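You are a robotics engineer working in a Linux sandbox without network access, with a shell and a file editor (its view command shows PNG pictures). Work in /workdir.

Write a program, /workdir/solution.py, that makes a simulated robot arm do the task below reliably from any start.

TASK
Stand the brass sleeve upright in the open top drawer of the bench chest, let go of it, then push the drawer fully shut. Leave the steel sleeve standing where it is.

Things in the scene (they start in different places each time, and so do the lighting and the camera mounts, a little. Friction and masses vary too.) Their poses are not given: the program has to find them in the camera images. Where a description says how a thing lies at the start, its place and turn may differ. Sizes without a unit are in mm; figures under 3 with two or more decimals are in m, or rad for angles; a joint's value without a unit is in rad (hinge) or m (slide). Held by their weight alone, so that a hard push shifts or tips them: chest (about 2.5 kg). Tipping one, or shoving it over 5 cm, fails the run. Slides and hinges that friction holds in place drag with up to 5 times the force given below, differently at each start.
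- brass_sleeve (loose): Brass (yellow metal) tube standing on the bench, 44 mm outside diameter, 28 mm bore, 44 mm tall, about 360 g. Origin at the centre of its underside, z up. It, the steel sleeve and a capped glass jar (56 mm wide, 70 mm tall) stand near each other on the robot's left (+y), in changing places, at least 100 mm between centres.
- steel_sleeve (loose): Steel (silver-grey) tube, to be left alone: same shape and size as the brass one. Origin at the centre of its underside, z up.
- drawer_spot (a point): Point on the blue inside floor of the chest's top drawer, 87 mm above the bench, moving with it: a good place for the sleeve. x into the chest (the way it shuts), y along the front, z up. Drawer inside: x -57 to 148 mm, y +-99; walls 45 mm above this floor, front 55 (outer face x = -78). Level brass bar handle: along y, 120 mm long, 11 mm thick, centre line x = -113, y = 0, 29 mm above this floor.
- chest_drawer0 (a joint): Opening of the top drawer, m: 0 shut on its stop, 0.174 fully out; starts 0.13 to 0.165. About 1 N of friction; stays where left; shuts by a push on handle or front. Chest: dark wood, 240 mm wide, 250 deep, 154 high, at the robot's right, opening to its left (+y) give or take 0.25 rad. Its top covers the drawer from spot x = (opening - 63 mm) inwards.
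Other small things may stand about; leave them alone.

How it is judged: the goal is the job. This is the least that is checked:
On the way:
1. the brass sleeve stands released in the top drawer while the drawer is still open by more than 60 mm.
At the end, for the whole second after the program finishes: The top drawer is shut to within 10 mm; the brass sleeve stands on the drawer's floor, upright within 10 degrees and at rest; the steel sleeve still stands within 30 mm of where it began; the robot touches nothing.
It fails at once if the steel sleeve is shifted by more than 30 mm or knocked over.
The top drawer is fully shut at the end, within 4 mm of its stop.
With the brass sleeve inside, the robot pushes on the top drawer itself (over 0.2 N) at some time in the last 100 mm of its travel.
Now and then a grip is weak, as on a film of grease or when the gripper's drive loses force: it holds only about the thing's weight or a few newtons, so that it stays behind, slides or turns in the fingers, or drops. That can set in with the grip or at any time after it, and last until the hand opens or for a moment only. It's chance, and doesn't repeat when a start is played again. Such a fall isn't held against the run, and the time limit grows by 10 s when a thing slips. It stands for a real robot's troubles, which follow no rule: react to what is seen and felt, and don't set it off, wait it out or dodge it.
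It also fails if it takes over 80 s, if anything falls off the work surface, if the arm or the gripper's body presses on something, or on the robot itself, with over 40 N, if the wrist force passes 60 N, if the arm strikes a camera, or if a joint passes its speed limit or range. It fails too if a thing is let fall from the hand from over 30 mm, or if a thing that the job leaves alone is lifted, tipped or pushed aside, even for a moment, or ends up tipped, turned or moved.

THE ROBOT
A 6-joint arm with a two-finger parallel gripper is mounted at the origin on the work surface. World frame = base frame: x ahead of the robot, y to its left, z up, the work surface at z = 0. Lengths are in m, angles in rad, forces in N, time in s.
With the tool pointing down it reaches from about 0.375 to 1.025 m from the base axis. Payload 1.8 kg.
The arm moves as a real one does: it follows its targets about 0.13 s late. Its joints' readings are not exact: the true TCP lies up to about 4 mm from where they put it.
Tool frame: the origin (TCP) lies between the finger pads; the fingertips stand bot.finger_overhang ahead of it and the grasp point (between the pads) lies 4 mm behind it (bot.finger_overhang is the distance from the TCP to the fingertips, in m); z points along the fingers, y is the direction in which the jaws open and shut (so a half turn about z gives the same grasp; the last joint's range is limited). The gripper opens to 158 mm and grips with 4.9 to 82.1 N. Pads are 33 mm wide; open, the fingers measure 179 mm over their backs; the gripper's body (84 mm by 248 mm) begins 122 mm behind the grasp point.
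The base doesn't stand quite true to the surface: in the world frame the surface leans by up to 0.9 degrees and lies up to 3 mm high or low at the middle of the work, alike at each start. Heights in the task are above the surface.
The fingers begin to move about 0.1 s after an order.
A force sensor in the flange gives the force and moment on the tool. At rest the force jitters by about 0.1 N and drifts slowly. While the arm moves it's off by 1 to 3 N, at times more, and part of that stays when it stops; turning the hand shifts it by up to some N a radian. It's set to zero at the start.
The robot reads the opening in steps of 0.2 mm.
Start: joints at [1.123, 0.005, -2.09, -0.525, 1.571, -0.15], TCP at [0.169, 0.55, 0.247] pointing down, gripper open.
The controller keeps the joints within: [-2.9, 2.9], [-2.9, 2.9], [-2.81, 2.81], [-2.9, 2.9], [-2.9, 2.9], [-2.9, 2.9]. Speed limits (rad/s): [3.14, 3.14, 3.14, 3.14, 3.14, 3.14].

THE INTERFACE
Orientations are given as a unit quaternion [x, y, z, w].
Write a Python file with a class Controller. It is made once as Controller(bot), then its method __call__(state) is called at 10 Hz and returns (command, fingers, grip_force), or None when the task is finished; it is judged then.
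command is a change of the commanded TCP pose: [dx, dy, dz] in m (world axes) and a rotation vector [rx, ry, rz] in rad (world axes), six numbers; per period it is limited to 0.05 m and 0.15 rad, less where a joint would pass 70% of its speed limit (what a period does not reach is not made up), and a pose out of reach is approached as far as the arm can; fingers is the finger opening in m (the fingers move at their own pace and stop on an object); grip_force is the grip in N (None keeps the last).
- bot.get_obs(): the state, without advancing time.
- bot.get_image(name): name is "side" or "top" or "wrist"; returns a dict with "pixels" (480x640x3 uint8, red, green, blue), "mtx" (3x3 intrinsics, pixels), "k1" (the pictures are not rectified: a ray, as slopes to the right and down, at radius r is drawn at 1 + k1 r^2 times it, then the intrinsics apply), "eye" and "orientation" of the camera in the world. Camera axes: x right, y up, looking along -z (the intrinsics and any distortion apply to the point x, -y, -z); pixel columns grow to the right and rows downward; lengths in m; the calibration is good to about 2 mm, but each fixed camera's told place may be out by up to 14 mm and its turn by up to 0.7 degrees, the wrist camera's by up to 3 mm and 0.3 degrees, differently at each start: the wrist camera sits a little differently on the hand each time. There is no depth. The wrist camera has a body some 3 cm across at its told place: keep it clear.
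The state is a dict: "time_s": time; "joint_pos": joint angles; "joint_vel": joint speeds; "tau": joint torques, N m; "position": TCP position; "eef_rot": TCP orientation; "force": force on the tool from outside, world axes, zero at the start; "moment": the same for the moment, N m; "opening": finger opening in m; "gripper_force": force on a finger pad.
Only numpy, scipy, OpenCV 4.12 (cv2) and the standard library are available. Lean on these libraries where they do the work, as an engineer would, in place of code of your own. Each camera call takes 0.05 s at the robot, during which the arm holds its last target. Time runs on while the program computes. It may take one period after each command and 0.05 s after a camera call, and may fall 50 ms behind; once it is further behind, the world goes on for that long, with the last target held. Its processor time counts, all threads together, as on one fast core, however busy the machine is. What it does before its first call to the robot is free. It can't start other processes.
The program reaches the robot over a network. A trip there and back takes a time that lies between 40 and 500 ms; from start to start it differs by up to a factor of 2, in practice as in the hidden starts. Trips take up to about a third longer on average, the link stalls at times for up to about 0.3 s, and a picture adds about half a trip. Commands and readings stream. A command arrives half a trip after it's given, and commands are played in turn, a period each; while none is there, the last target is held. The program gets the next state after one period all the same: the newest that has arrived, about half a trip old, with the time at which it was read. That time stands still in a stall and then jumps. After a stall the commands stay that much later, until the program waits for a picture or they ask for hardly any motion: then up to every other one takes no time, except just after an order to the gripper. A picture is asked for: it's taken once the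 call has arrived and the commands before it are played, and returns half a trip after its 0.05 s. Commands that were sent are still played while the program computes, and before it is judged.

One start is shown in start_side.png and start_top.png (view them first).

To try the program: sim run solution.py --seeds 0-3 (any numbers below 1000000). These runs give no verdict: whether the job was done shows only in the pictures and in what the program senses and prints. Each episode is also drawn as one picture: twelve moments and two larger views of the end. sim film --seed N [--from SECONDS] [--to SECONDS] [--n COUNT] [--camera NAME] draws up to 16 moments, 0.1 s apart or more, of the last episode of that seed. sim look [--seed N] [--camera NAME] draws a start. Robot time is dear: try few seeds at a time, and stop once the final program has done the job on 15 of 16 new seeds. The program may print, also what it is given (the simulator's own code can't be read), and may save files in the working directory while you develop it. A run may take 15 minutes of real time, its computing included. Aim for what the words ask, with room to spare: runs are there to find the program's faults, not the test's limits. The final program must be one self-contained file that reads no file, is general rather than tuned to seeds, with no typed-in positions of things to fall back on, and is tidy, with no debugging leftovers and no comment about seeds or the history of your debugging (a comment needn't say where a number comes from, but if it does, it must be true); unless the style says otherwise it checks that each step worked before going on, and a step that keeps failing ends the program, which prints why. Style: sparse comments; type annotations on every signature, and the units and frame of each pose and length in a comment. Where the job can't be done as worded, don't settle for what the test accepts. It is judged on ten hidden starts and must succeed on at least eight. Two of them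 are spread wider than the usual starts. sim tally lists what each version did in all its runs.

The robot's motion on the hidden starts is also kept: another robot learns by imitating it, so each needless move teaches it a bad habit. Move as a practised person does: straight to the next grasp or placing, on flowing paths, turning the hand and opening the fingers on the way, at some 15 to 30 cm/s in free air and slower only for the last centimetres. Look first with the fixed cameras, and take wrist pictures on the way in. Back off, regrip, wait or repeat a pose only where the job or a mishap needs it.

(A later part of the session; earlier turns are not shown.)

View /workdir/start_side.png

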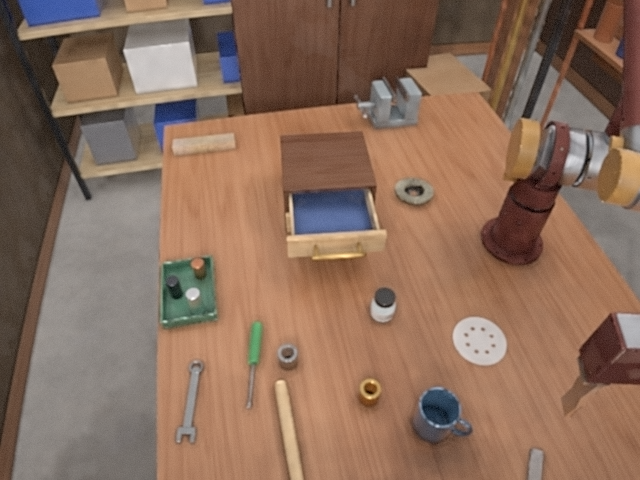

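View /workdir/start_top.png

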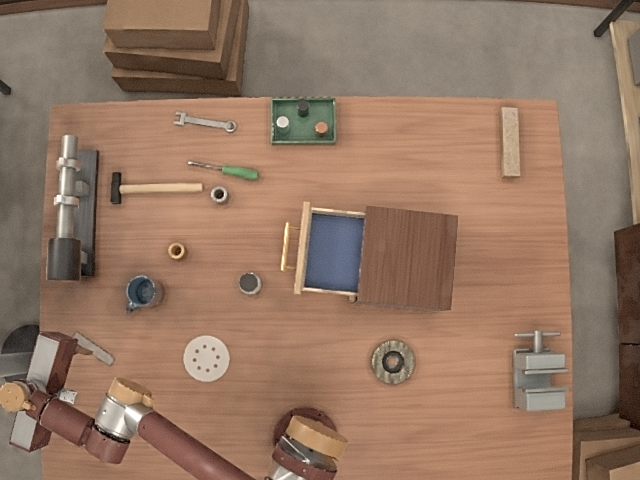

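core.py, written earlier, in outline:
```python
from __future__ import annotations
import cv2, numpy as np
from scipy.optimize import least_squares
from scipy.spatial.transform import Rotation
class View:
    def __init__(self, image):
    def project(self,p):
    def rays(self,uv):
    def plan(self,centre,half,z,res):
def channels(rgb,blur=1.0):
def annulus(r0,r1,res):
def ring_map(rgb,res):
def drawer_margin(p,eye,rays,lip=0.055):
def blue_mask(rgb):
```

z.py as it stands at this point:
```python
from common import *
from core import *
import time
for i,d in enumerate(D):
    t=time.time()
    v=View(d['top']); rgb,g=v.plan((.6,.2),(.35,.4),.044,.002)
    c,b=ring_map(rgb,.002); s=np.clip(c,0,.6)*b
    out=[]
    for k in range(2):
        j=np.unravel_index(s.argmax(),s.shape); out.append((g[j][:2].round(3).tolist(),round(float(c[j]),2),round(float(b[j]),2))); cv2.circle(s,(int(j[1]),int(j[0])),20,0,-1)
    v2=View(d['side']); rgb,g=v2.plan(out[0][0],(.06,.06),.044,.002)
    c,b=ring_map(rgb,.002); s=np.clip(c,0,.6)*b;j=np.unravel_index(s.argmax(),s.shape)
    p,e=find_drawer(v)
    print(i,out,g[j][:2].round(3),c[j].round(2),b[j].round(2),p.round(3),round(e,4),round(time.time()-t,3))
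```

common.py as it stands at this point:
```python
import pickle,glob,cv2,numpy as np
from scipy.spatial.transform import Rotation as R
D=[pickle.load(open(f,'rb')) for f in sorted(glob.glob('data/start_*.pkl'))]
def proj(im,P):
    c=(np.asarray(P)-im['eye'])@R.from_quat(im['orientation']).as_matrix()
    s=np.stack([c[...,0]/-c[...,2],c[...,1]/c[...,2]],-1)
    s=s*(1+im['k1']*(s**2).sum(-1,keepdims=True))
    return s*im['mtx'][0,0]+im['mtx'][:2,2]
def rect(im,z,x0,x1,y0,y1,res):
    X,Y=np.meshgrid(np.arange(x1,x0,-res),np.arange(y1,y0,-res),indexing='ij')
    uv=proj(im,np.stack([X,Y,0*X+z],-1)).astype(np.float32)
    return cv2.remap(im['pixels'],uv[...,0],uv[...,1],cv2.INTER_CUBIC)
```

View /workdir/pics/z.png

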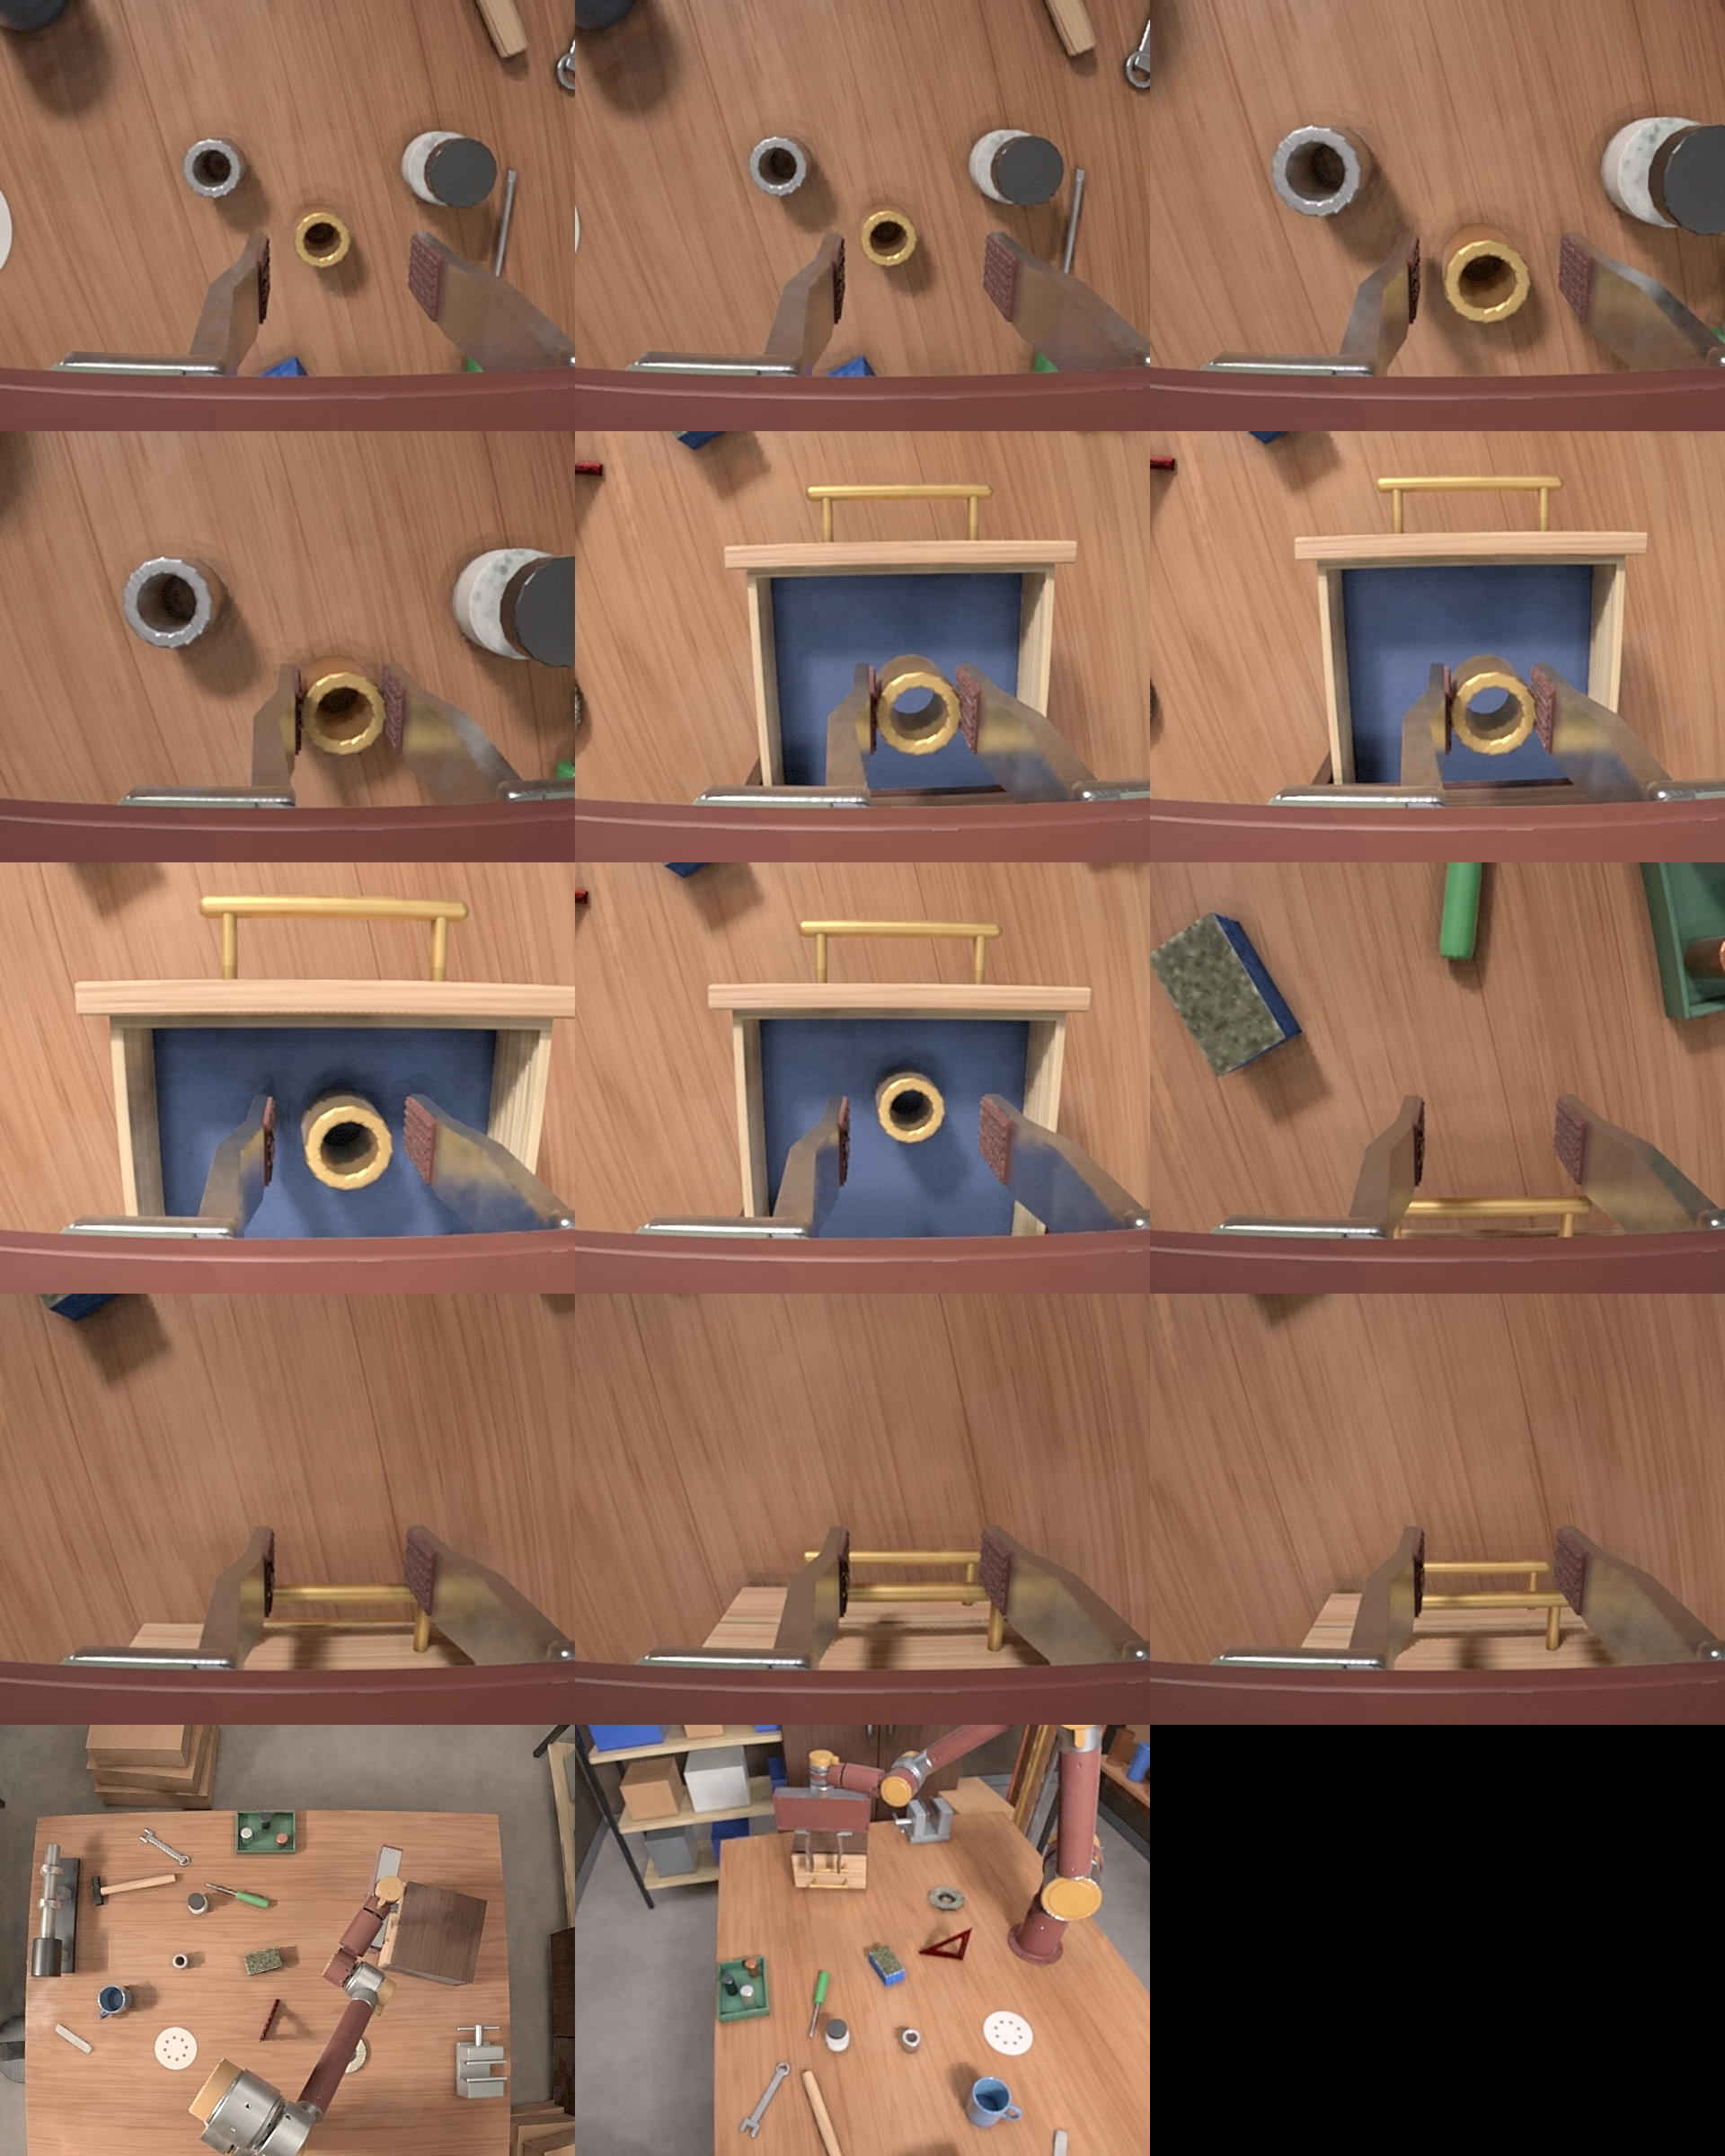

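```bash
cd /workdir; cat > z.py <<'E'
import pickle,glob,numpy as np,cv2
from core import *
np.set_printoptions(precision=4,suppress=True,linewidth=200)
log,ims=pickle.load(open(sorted(glob.glob('data/exp_*'))[0],'rb'))
Q=np.array([l[1]['joint_pos'] for l in log]);P=np.array([l[1]['position'] for l in log]);Rr=Rotation.from_quat([l[1]['eef_rot'] for l in log])
print(Q[[0,30,60,130,-5]], Rr[[0,30,60,130,-5]].as_euler('xyz'))
def fk(p,Q):
    d1,a2,a3,d4,d5,d6=p; q1,q2,q3,q4,q5,q6=Q.T
    u=np.stack([np.cos(q1),np.sin(q1),0*q1],1); l=np.stack([-np.sin(q1),np.cos(q1),0*q1],1); z=np.array([0,0,1.])
    dr=lambda a:np.sin(a)[:,None]*u+np.cos(a)[:,None]*z
    return d1*z+a2*dr(q2)+a3*dr(q2-q3)+d4*l+d5*dr(q2-q3+q4)+d6*Rr.as_matrix()[:,:,2]
f=least_squares(lambda p:(fk(p,Q)-P).ravel(),[.2,.5,.5,.1,.1,.3]);print(f.x,abs(f.fun).max())
v=View(ims[7][2]); print(ims[7][0],v.eye)
cv2.imwrite('pics/z.png',cv2.resize(v.pixels[...,::-1],None,fx=2.5,fy=2.5,interpolation=cv2.INTER_CUBIC))
E
python3 z.py
```

View /workdir/pics/z.png

```text
[[ 1.1227  0.0056 -2.0997 -0.5187  1.571  -0.1505]
 [ 0.1601  0.1754 -2.2067 -0.8199  1.5843 -1.1572]
 [ 0.1527  0.4418 -2.2922 -1.1716  1.5851 -1.1637]
 [-0.5531  0.3717 -2.0323 -0.8306  1.5863 -1.8942]
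 [-0.6227  0.3862 -2.0002 -0.8124  1.5949 -1.9655]] [[-3.139   0.0156  1.2732]
 [ 3.1392 -0.0158  1.3174]
 [ 3.1396 -0.0165  1.3165]
 [ 3.139  -0.0155  1.3412]
 [ 3.1352 -0.0235  1.3428]]
[0.3041 0.4517 0.423  0.0862 0.2    0.2973] 1.0754841461846354e-10
wait [ 0.5888 -0.2042  0.4263]
```

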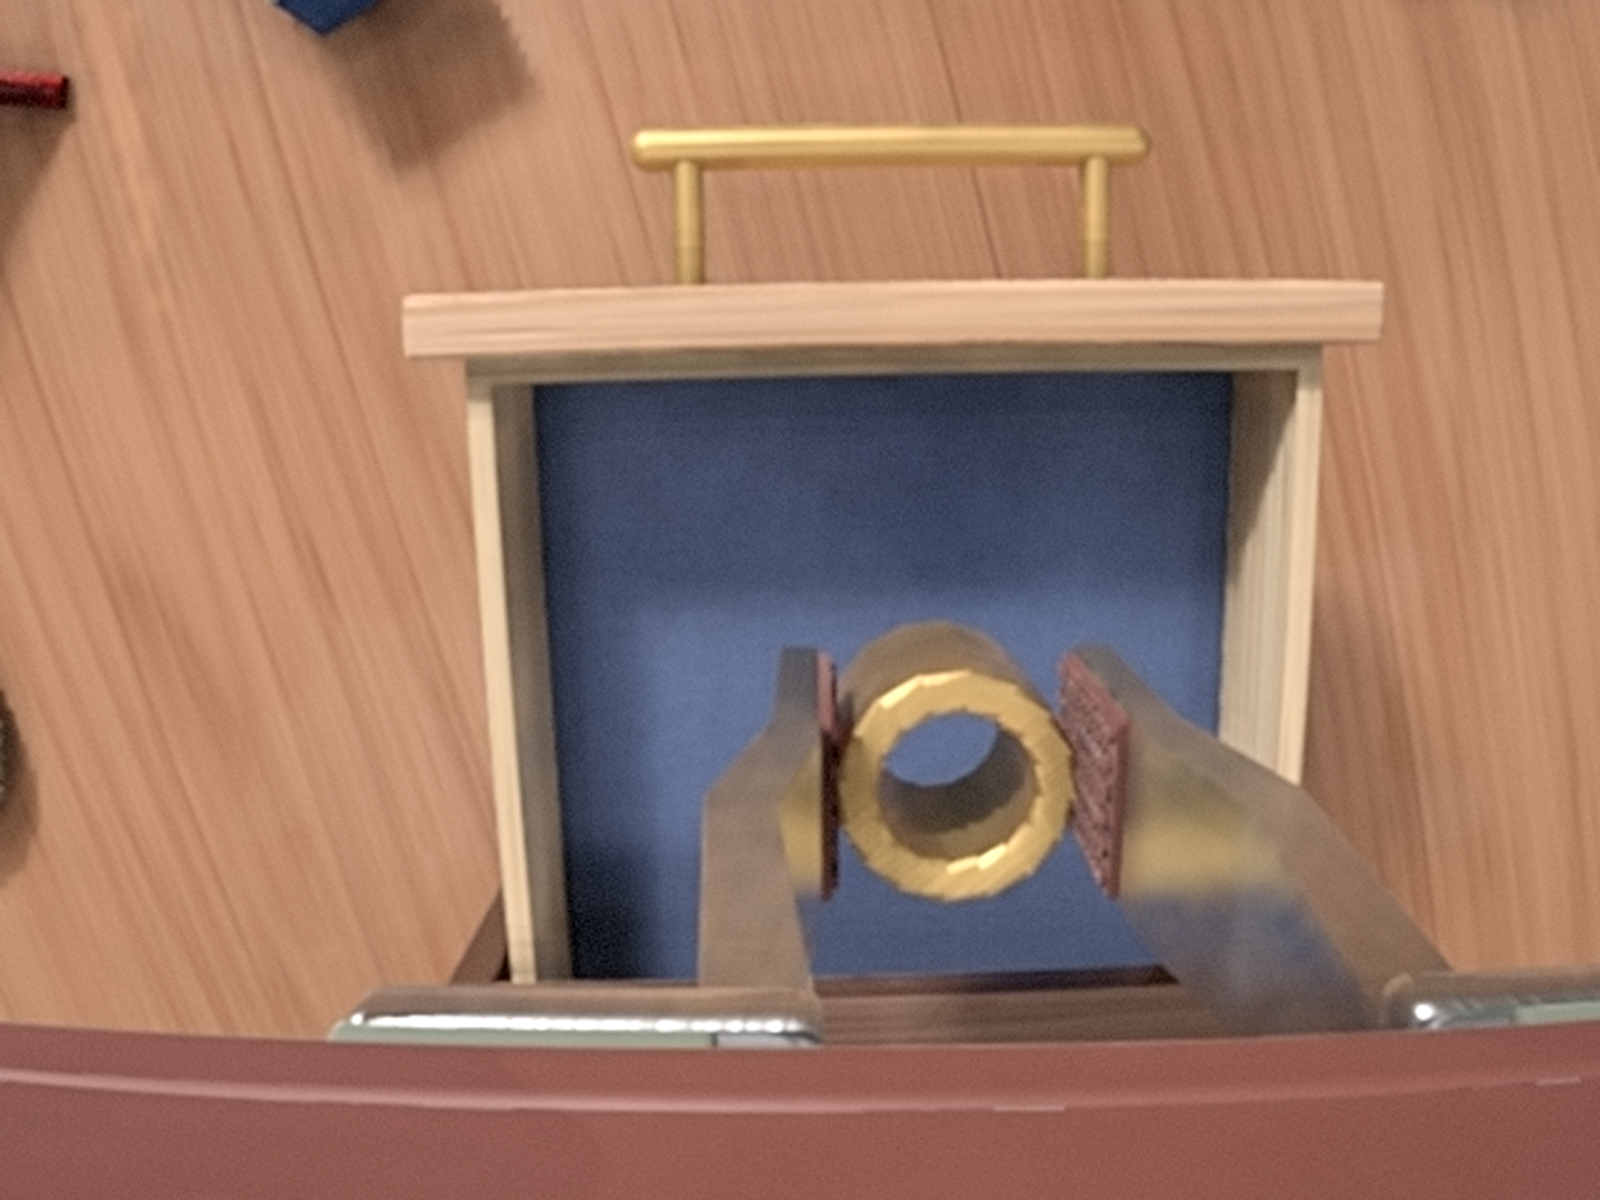

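```bash
cd /workdir; cat > vision.py <<'E'
"""Stand the brass sleeve in the chest's open top drawer, then push the drawer shut.

Lengths are in m, angles in rad, forces in N and times in s. Poses are in the world frame unless
marked "drawer frame": origin at the drawer spot, x into the chest, y along the front, z up.
"""
from __future__ import annotations

from collections.abc import Callable, Generator, Sequence
from dataclasses import dataclass, replace
from typing import Any

import cv2
import numpy as np
from scipy.ndimage import map_coordinates
from scipy.optimize import least_squares
from scipy.spatial.transform import Rotation

cv2.setNumThreads(1)

Array = np.ndarray
Command = tuple[Array, float, float]
Steps = Generator[Command, None, Any]

UP = np.array([0.0, 0.0, 1.0])

# Sleeve, m.
RADIUS, BORE, HEIGHT = 0.022, 0.014, 0.044

# Drawer, m: its floor above the bench, and the rest in the drawer frame.
FLOOR = 0.087
INNER_X, INNER_Y, WALL_Z = -0.057, 0.099, 0.045
FRONT_X, FRONT_Z = -0.078, 0.055
HANDLE_X, HANDLE_Z, HANDLE_RADIUS = -0.113, 0.029, 0.0055
SHUT_EDGE_X, LIP_Z, TOP_Z = -0.063, 0.057, 0.067  # front edge, underside and top of the chest's top

HAND_ROW = 382  # wrist picture rows from here down show the gripper's body


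class Failure(Exception):
    """The job cannot go on."""


def heading(yaw: float) -> Array:
    """Level unit vector at a yaw (rad, world)."""
    return np.array([np.cos(yaw), np.sin(yaw), 0.0])


def at_height(point: Array, z: float) -> Array:
    """The point (m, world) moved to height z (m)."""
    return np.array([point[0], point[1], z])


class View:
    """A picture with its calibration."""

    def __init__(self, image: dict[str, Any]) -> None:
        self.pixels = image["pixels"]
        self.eye = np.asarray(image["eye"], float)  # m, world
        self.axes = Rotation.from_quat(image["orientation"]).as_matrix() * [1, -1, -1]
        self.mtx = np.asarray(image["mtx"], float)
        self.k1 = float(image["k1"])

    def project(self, points: Array) -> Array:
        """Pixels (column, row) of points (m, world)."""
        local = (points - self.eye) @ self.axes
        slope = local[..., :2] / local[..., 2:]
        r2 = np.minimum((slope**2).sum(-1, keepdims=True), 1.0)
        return slope * (1 + self.k1 * r2) * np.diag(self.mtx)[:2] + self.mtx[:2, 2]

    def rays(self, pixels: Array) -> Array:
        """Directions (world) through pixels, scaled to fall by 1."""
        lens = np.array([self.k1, 0.0, 0.0, 0.0])
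        slope = cv2.undistortPoints(pixels.reshape(-1, 1, 2).astype(float), self.mtx, lens)[:, 0]
        rays = np.c_[slope, np.ones(len(slope))] @ self.axes.T
        return rays / -rays[:, 2:]

    def hit(self, rays: Array, z: float) -> Array:
        """Points (m, world) where rays reach height z (m)."""
        return self.eye + rays * (self.eye[2] - z)

    def plan(self, centre: Array, reach: float, cell: float) -> tuple[Array, Array]:
        """Plan view of the level square centre +- reach (m, world), and its cells' points."""
        span = np.arange(-reach, reach, cell)
        grid = centre + np.stack(np.meshgrid(span, span, [0.0], indexing="ij"), -1)[:, :, 0]
        where = self.project(grid).astype(np.float32)
        return cv2.remap(self.pixels, where, None, cv2.INTER_LINEAR, borderMode=cv2.BORDER_REPLICATE), grid


def tones(rgb: Array, blur: float = 0.8) -> tuple[Array, Array, Array]:
    """Log brightness, yellowness and redness; shade hardly changes the last two."""
    red, green, blue = cv2.split(np.log(cv2.GaussianBlur(rgb.astype(np.float32), (0, 0), blur) + 8))
    return green, 2 * green - red - blue, red - green


def brassiness(rgb: Array) -> Array:
    """0 to 1: how much each pixel looks like brass."""
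    _, yellow, red = tones(rgb)
    return np.clip((yellow + 0.02) / 0.15, 0, 1) * np.clip((red - 0.05) / 0.08, 0, 1)


def ring_mean(image: Array, inner: float, outer: float) -> Array:
    """Mean of the image over a ring (radii in cells) about each cell."""
    size = int(outer) + 1
    radius = np.hypot(*np.mgrid[-size:size + 1, -size:size + 1])
    kernel = ((radius >= inner) & (radius <= outer)).astype(np.float32)
    return cv2.filter2D(image, -1, kernel / kernel.sum())


def rim_scores(view: View, centre: Array, reach: float) -> tuple[Array, Array]:
    """0 to 1 score for a brass rim about a dark bore over a level square (m, world), and its points."""
    cell = 0.002
    rgb, grid = view.plan(centre, reach, cell)
    rim = ((BORE + 0.002) / cell, (RADIUS - 0.001) / cell)
    light = tones(rgb)[0]
    contrast = ring_mean(light, *rim) - ring_mean(light, 0, (BORE - 0.003) / cell)
    return np.tanh(np.maximum(contrast, 0) / 0.4) * ring_mean(brassiness(rgb), *rim) ** 2, grid


def strongest_rise(image: Array, pixels: Array, normals: Array, reach: float) -> tuple[Array, Array]:
    """Pixels moved along their normals (by up to reach pixels) to the image's steepest rise, and its slope."""
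    shifts = np.arange(-reach, reach + 0.1, 0.25)
    probes = pixels[:, None] + shifts[:, None] * normals[:, None]
    profile = map_coordinates(image, [probes[..., 1], probes[..., 0]], order=1, mode="nearest")
    slope = profile[:, 4:] - profile[:, :-4]
    weight = np.maximum(slope - 0.7 * slope.max(1, keepdims=True), 0) + 1e-9
    weight *= abs(np.arange(slope.shape[1]) - slope.argmax(1)[:, None]) <= 6
    shift = weight @ shifts[2:-2] / weight.sum(1)
    return pixels + shift[:, None] * normals, slope.max(1)


def fit_rim(view: View, guess: Array) -> tuple[Array, float]:
    """Centre (m, world) of the level rim near a guess, its height told by its size, and the share that fits."""
    gray = cv2.GaussianBlur(view.pixels[..., :2].mean(2, dtype=np.float32), (0, 0), 0.7)
    spokes = np.tile([heading(a) for a in np.linspace(0, 2 * np.pi, 64, endpoint=False)], (2, 1))
    radii = np.repeat([BORE, RADIUS], 64)
    inward = np.repeat([1.0, -1.0], 64)[:, None] * spokes
    centre = guess
    for reach in (6.0, 4.0, 2.5):
        points = centre + radii[:, None] * spokes
        pixels = view.project(points)
        normals = view.project(points + 0.001 * inward) - pixels
        edges, slope = strongest_rise(gray, pixels, normals / np.linalg.norm(normals, axis=1)[:, None], reach)
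        rays = view.rays(edges)
        fit = least_squares(lambda c: np.linalg.norm(view.hit(rays, c[2]) - c, axis=1) - radii,
                            centre, loss="cauchy", f_scale=0.0005, x_scale=0.001)
        centre = fit.x
    return centre, float(np.mean((abs(fit.fun) < 0.0008) & (slope > 2)))


def find_rim(view: View, guess: Array, reach: float, drops: Sequence[float] = (0.0,)) -> Array | None:
    """Centre (m, world) of an upright brass sleeve's rim, within reach (m) of a guess lowered by a drop (m)."""
    best, start = 0.0, guess
    for drop in drops:
        scores, grid = rim_scores(view, guess - drop * UP, reach + RADIUS)
        peak = np.unravel_index(scores.argmax(), scores.shape)
        if scores[peak] > best:
            best, start = scores[peak], grid[peak]
    if best < 0.25:
        return None
    centre, share = fit_rim(view, start)
    return centre if share > 0.6 and abs(centre[2] - start[2]) < 0.02 else None


@dataclass(frozen=True)
class Drawer:
    spot: Array  # m, world
    yaw: float  # rad, world: the way it shuts
    opening: float  # m

    @property
    def edge(self) -> float:
        """x (m, drawer frame) from which the chest's top covers the drawer."""
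        return self.opening + SHUT_EDGE_X

    @property
    def axes(self) -> Array:
        """Rows: the drawer frame's axes in the world."""
        return np.array([heading(self.yaw), heading(self.yaw + np.pi / 2), UP])

    def world(self, x: float, y: float, z: float) -> Array:
        """World position (m) of a point in the drawer frame (m)."""
        return self.spot + np.array([x, y, z]) @ self.axes

    def local(self, points: Array) -> Array:
        """Drawer frame positions (m) of world points (m)."""
        return (points - self.spot) @ self.axes.T

    def contains(self, point: Array) -> bool:
        """Whether a point (m, world) is over the uncovered floor."""
        x, y, _ = self.local(point)
        return INNER_X < x < self.edge and abs(y) < INNER_Y

    def margins(self, view: View, rays: Array) -> Array:
        """By how much (m) each ray to the floor clears the left, right and front walls and the chest's top."""
        floor, wall, lip, top = (self.local(view.hit(rays, self.spot[2] + z)) for z in (0, WALL_Z, LIP_Z, TOP_Z))
        return np.array([INNER_Y - np.maximum(floor[:, 1], wall[:, 1]),
                         INNER_Y + np.minimum(floor[:, 1], wall[:, 1]),
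                         np.minimum(floor[:, 0], wall[:, 0]) - INNER_X,
                         self.edge - np.maximum(lip[:, 0], top[:, 0])])


def blue_outlines(view: View, last_row: int) -> list[Array]:
    """Rays to the outline of each large blue patch, as far as it lies above a row of the picture."""
    red, _, blue = cv2.split(cv2.GaussianBlur(view.pixels.astype(np.float32), (0, 0), 0.8))
    blueness = blue - red
    smooth = cv2.GaussianBlur(blueness, (0, 0), 1.5)
    gradient = np.dstack([cv2.Sobel(smooth, -1, 1, 0), cv2.Sobel(smooth, -1, 0, 1)])
    mask = (blueness > 0.05 * (blue + red) + 2).astype(np.uint8)
    outlines = []
    for contour in cv2.findContours(mask, cv2.RETR_EXTERNAL, cv2.CHAIN_APPROX_NONE)[0]:
        pixels = contour[contour[:, 0, 1] < last_row, 0][::2]
        if cv2.contourArea(contour) > 600 and len(pixels) > 20:
            normals = gradient[pixels[:, 1], pixels[:, 0]]
            normals /= np.linalg.norm(normals, axis=1)[:, None] + 1e-6
            outlines.append(view.rays(strongest_rise(blueness, pixels, normals, 3.5)[0]))
    return outlines


def find_drawer(top: View) -> Drawer:
    """The drawer, from the blue patch in the top picture that is best explained by its floor."""
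    fits = []
    for rays in blue_outlines(top, len(top.pixels)):
        centre, size, angle = cv2.minAreaRect(top.hit(rays, FLOOR)[:, :2].astype(np.float32))
        if not (0.15 < max(size) < 0.25 and min(size) > 0.07 and np.hypot(*centre) < 1.05):
            continue
        yaw = (np.radians(angle) + np.pi / 4) % (np.pi / 2) - 3 * np.pi / 4
        fits.append(least_squares(lambda p: Drawer(at_height(p, FLOOR), p[2], p[3]).margins(top, rays).min(0),
                                  [*centre, yaw, 0.12], loss="soft_l1", f_scale=0.001))
    if not fits:
        raise Failure("no open drawer in the top picture")
    x, y, yaw, opening = min(fits, key=lambda fit: np.median(abs(fit.fun))).x
    return Drawer(np.array([x, y, FLOOR]), yaw, opening)


def refine_drawer(wrist: View, guess: Drawer) -> Drawer | None:
    """The drawer fitted to a wrist picture from above it; None if its walls are not made out."""
    outlines = blue_outlines(wrist, HAND_ROW)
    if not outlines:
        return None
    rays = np.vstack(outlines)
    rays = rays[guess.margins(wrist, rays).min(0) > -0.035]
    if len(rays) < 100:
        return None
    # Start with the front wall and the side walls on the outermost blue.
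    left, right, front, _ = np.percentile(guess.margins(wrist, rays), 5, axis=1)
    prior = np.r_[guess.world(front, (right - left) / 2, 0), guess.yaw, guess.opening]

    def margins(p: Array) -> Array:
        return Drawer(p[:3], p[3], p[4]).margins(wrist, rays)

    pose = prior
    for scale in (0.003, 0.001, 0.0004):
        pose = least_squares(lambda p: np.r_[margins(p).min(0), 0.1 * (p - prior)[[2, 4]]], pose,
                             loss="arctan", f_scale=scale, x_scale=0.001, ftol=1e-4).x
    left, right, front, back = (abs(margins(pose)) < 0.001).sum(1)
    if min(left, right, front) < 20 or abs(pose[2] - guess.spot[2]) > 0.015:
        return None
    return Drawer(pose[:3], pose[3], pose[4] if back >= 25 else guess.opening)
E
cat > z.py <<'E'
import pickle,glob,time
from vision import *
import common
np.set_printoptions(precision=4,suppress=True,linewidth=200)
log,ims=pickle.load(open(sorted(glob.glob('data/exp_*'))[0],'rb'))
V=[View(i[2]) for i in ims]
for d in common.D:
    v=View(d['top']); s,g=rim_scores(v,np.array([.6,.2,.044]),.4); j=np.unravel_index(s.argmax(),s.shape); m=s.max(); cv2.circle(s,(int(j[1]),int(j[0])),20,0,-1)
    print(find_drawer(v),g[j],m,s.max())
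d=find_drawer(V[0])
for k in (6,7,8,9):
    t=time.time(); print(k,refine_drawer(V[k],d),time.time()-t)
for k in range(2,10):
    p=ims[k][3]['position']; g=at_height(p,.044) if k<6 else p+UP*.016 if k<9 else at_height(p,.13)
    t=time.time(); c=find_rim(V[k],g,.04); print(k,p,c,c is not None and fit_rim(V[k],c),time.time()-t)
E
python3 z.py
```

```text
Drawer(spot=array([ 0.6014, -0.2632,  0.087 ]), yaw=np.float64(-1.8217205829978065), opening=np.float64(0.15583513483361427)) [0.546 0.174 0.044] 0.3263862 0.041866083
Drawer(spot=array([ 0.4315, -0.1431,  0.087 ]), yaw=np.float64(-1.3475008103866615), opening=np.float64(0.13850010827409415)) [0.366 0.274 0.044] 0.10931159 0.08679533
Drawer(spot=array([ 0.6355, -0.1532,  0.087 ]), yaw=np.float64(-1.7836982532673908), opening=np.float64(0.14969116218229556)) [0.396 0.18  0.044] 0.17441551 0.06353914
Drawer(spot=array([ 0.5821, -0.1135,  0.087 ]), yaw=np.float64(-1.7893226545084309), opening=np.float64(0.1465392729400412)) [0.594 0.154 0.044] 0.23427278 0.06812332
Drawer(spot=array([ 0.5485, -0.2541,  0.087 ]), yaw=np.float64(-1.6835384307984305), opening=np.float64(0.12974050007518587)) [0.692 0.09  0.044] 0.3509647 0.08346245
Drawer(spot=array([ 0.443 , -0.2344,  0.087 ]), yaw=np.float64(-1.5328377155832535), opening=np.float64(0.13195983792681482)) [0.334 0.304 0.044] 0.35824215 0.09323886
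Drawer(spot=array([ 0.5686, -0.136 ,  0.087 ]), yaw=np.float64(-1.6262255853748628), opening=np.float64(0.157220815717352)) [0.63  0.226 0.044] 0.26129162 0.07737891
Drawer(spot=array([ 0.5433, -0.1508,  0.087 ]), yaw=np.float64(-1.703990930172188), opening=np.float64(0.1381794077828205)) [0.47  0.202 0.044] 0.4200562 0.062435657
Drawer(spot=array([ 0.4366, -0.2101,  0.087 ]), yaw=np.float64(-1.4278747670218068), opening=np.float64(0.1597650805156452)) [0.548 0.114 0.044] 0.2312035 0.059975225
Drawer(spot=array([ 0.5591, -0.2022,  0.087 ]), yaw=np.float64(-1.4372714845279124), opening=np.float64(0.15137041691258507)) [0.608 0.048 0.044] 0.30977485 0.053747218
Drawer(spot=array([ 0.5778, -0.1583,  0.087 ]), yaw=np.float64(-1.7368553275187102), opening=np.float64(0.1412604788410564)) [0.458 0.336 0.044] 0.29025784 0.05079638
Drawer(spot=array([ 0.502 , -0.1531,  0.087 ]), yaw=np.float64(-1.7356843853102712), opening=np.float64(0.14060517972741343)) [0.424 0.338 0.044] 0.16798443 0.06912174
Drawer(spot=array([ 0.5228, -0.3394,  0.087 ]), yaw=np.float64(-1.7978358504291136), opening=np.float64(0.13314018565435254)) [0.56  0.03  0.044] 0.3732045 0.050359316
Drawer(spot=array([ 0.6548, -0.1562,  0.087 ]), yaw=np.float64(-1.680410651321929), opening=np.float64(0.11493274555971425)) [0.628 0.058 0.044] 0.20996244 0.068572186
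6 Drawer(spot=array([ 0.5931, -0.2676,  0.0777]), yaw=np.float64(-1.8026202292354467), opening=np.float64(0.15583513483361427)) 0.026304006576538086
7 Drawer(spot=array([ 0.593 , -0.2675,  0.0777]), yaw=np.float64(-1.8021879077368947), opening=np.float64(0.15583513483361427)) 0.02760934829711914
8 Drawer(spot=array([ 0.5936, -0.2676,  0.0793]), yaw=np.float64(-1.801020856645993), opening=np.float64(0.15583513483361427)) 0.0164949893951416
9 Drawer(spot=array([ 0.5933, -0.2677,  0.0783]), yaw=np.float64(-1.8026963614562017), opening=np.float64(0.15583513483361427)) 0.018193960189819336
2 [0.5497 0.1801 0.1466] [0.5398 0.1658 0.0292] (array([0.5398, 0.1658, 0.0292]), 0.7734375) 0.025991439819335938
3 [0.5511 0.1798 0.1466] [0.5396 0.1658 0.029 ] (array([0.5396, 0.1658, 0.029 ]), 0.8203125) 0.0243685245513916
4 [0.5433 0.1748 0.0287] [0.5404 0.1666 0.0342] (array([0.5404, 0.1666, 0.0342]), 0.8671875) 0.024168968200683594
5 [0.5429 0.1751 0.0285] [0.5428 0.1656 0.034 ] (array([0.5428, 0.1656, 0.034 ]), 0.84375) 0.0247647762298584
6 [ 0.5935 -0.2744  0.206 ] [ 0.5922 -0.2782  0.2125] (array([ 0.5922, -0.2782,  0.2125]), 0.8828125) 0.024304866790771484
7 [ 0.5941 -0.2756  0.2066] [ 0.5939 -0.2845  0.2131] (array([ 0.5939, -0.2845,  0.2131]), 0.921875) 0.026076316833496094
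8 [ 0.5994 -0.2633  0.1093] [ 0.6016 -0.2732  0.1193] (array([ 0.6016, -0.2732,  0.1193]), 0.9765625) 0.021981000900268555
9 [ 0.5985 -0.2627  0.1853] [ 0.6012 -0.2734  0.117 ] (array([ 0.6012, -0.2734,  0.117 ]), 0.921875) 0.021386146545410156
```

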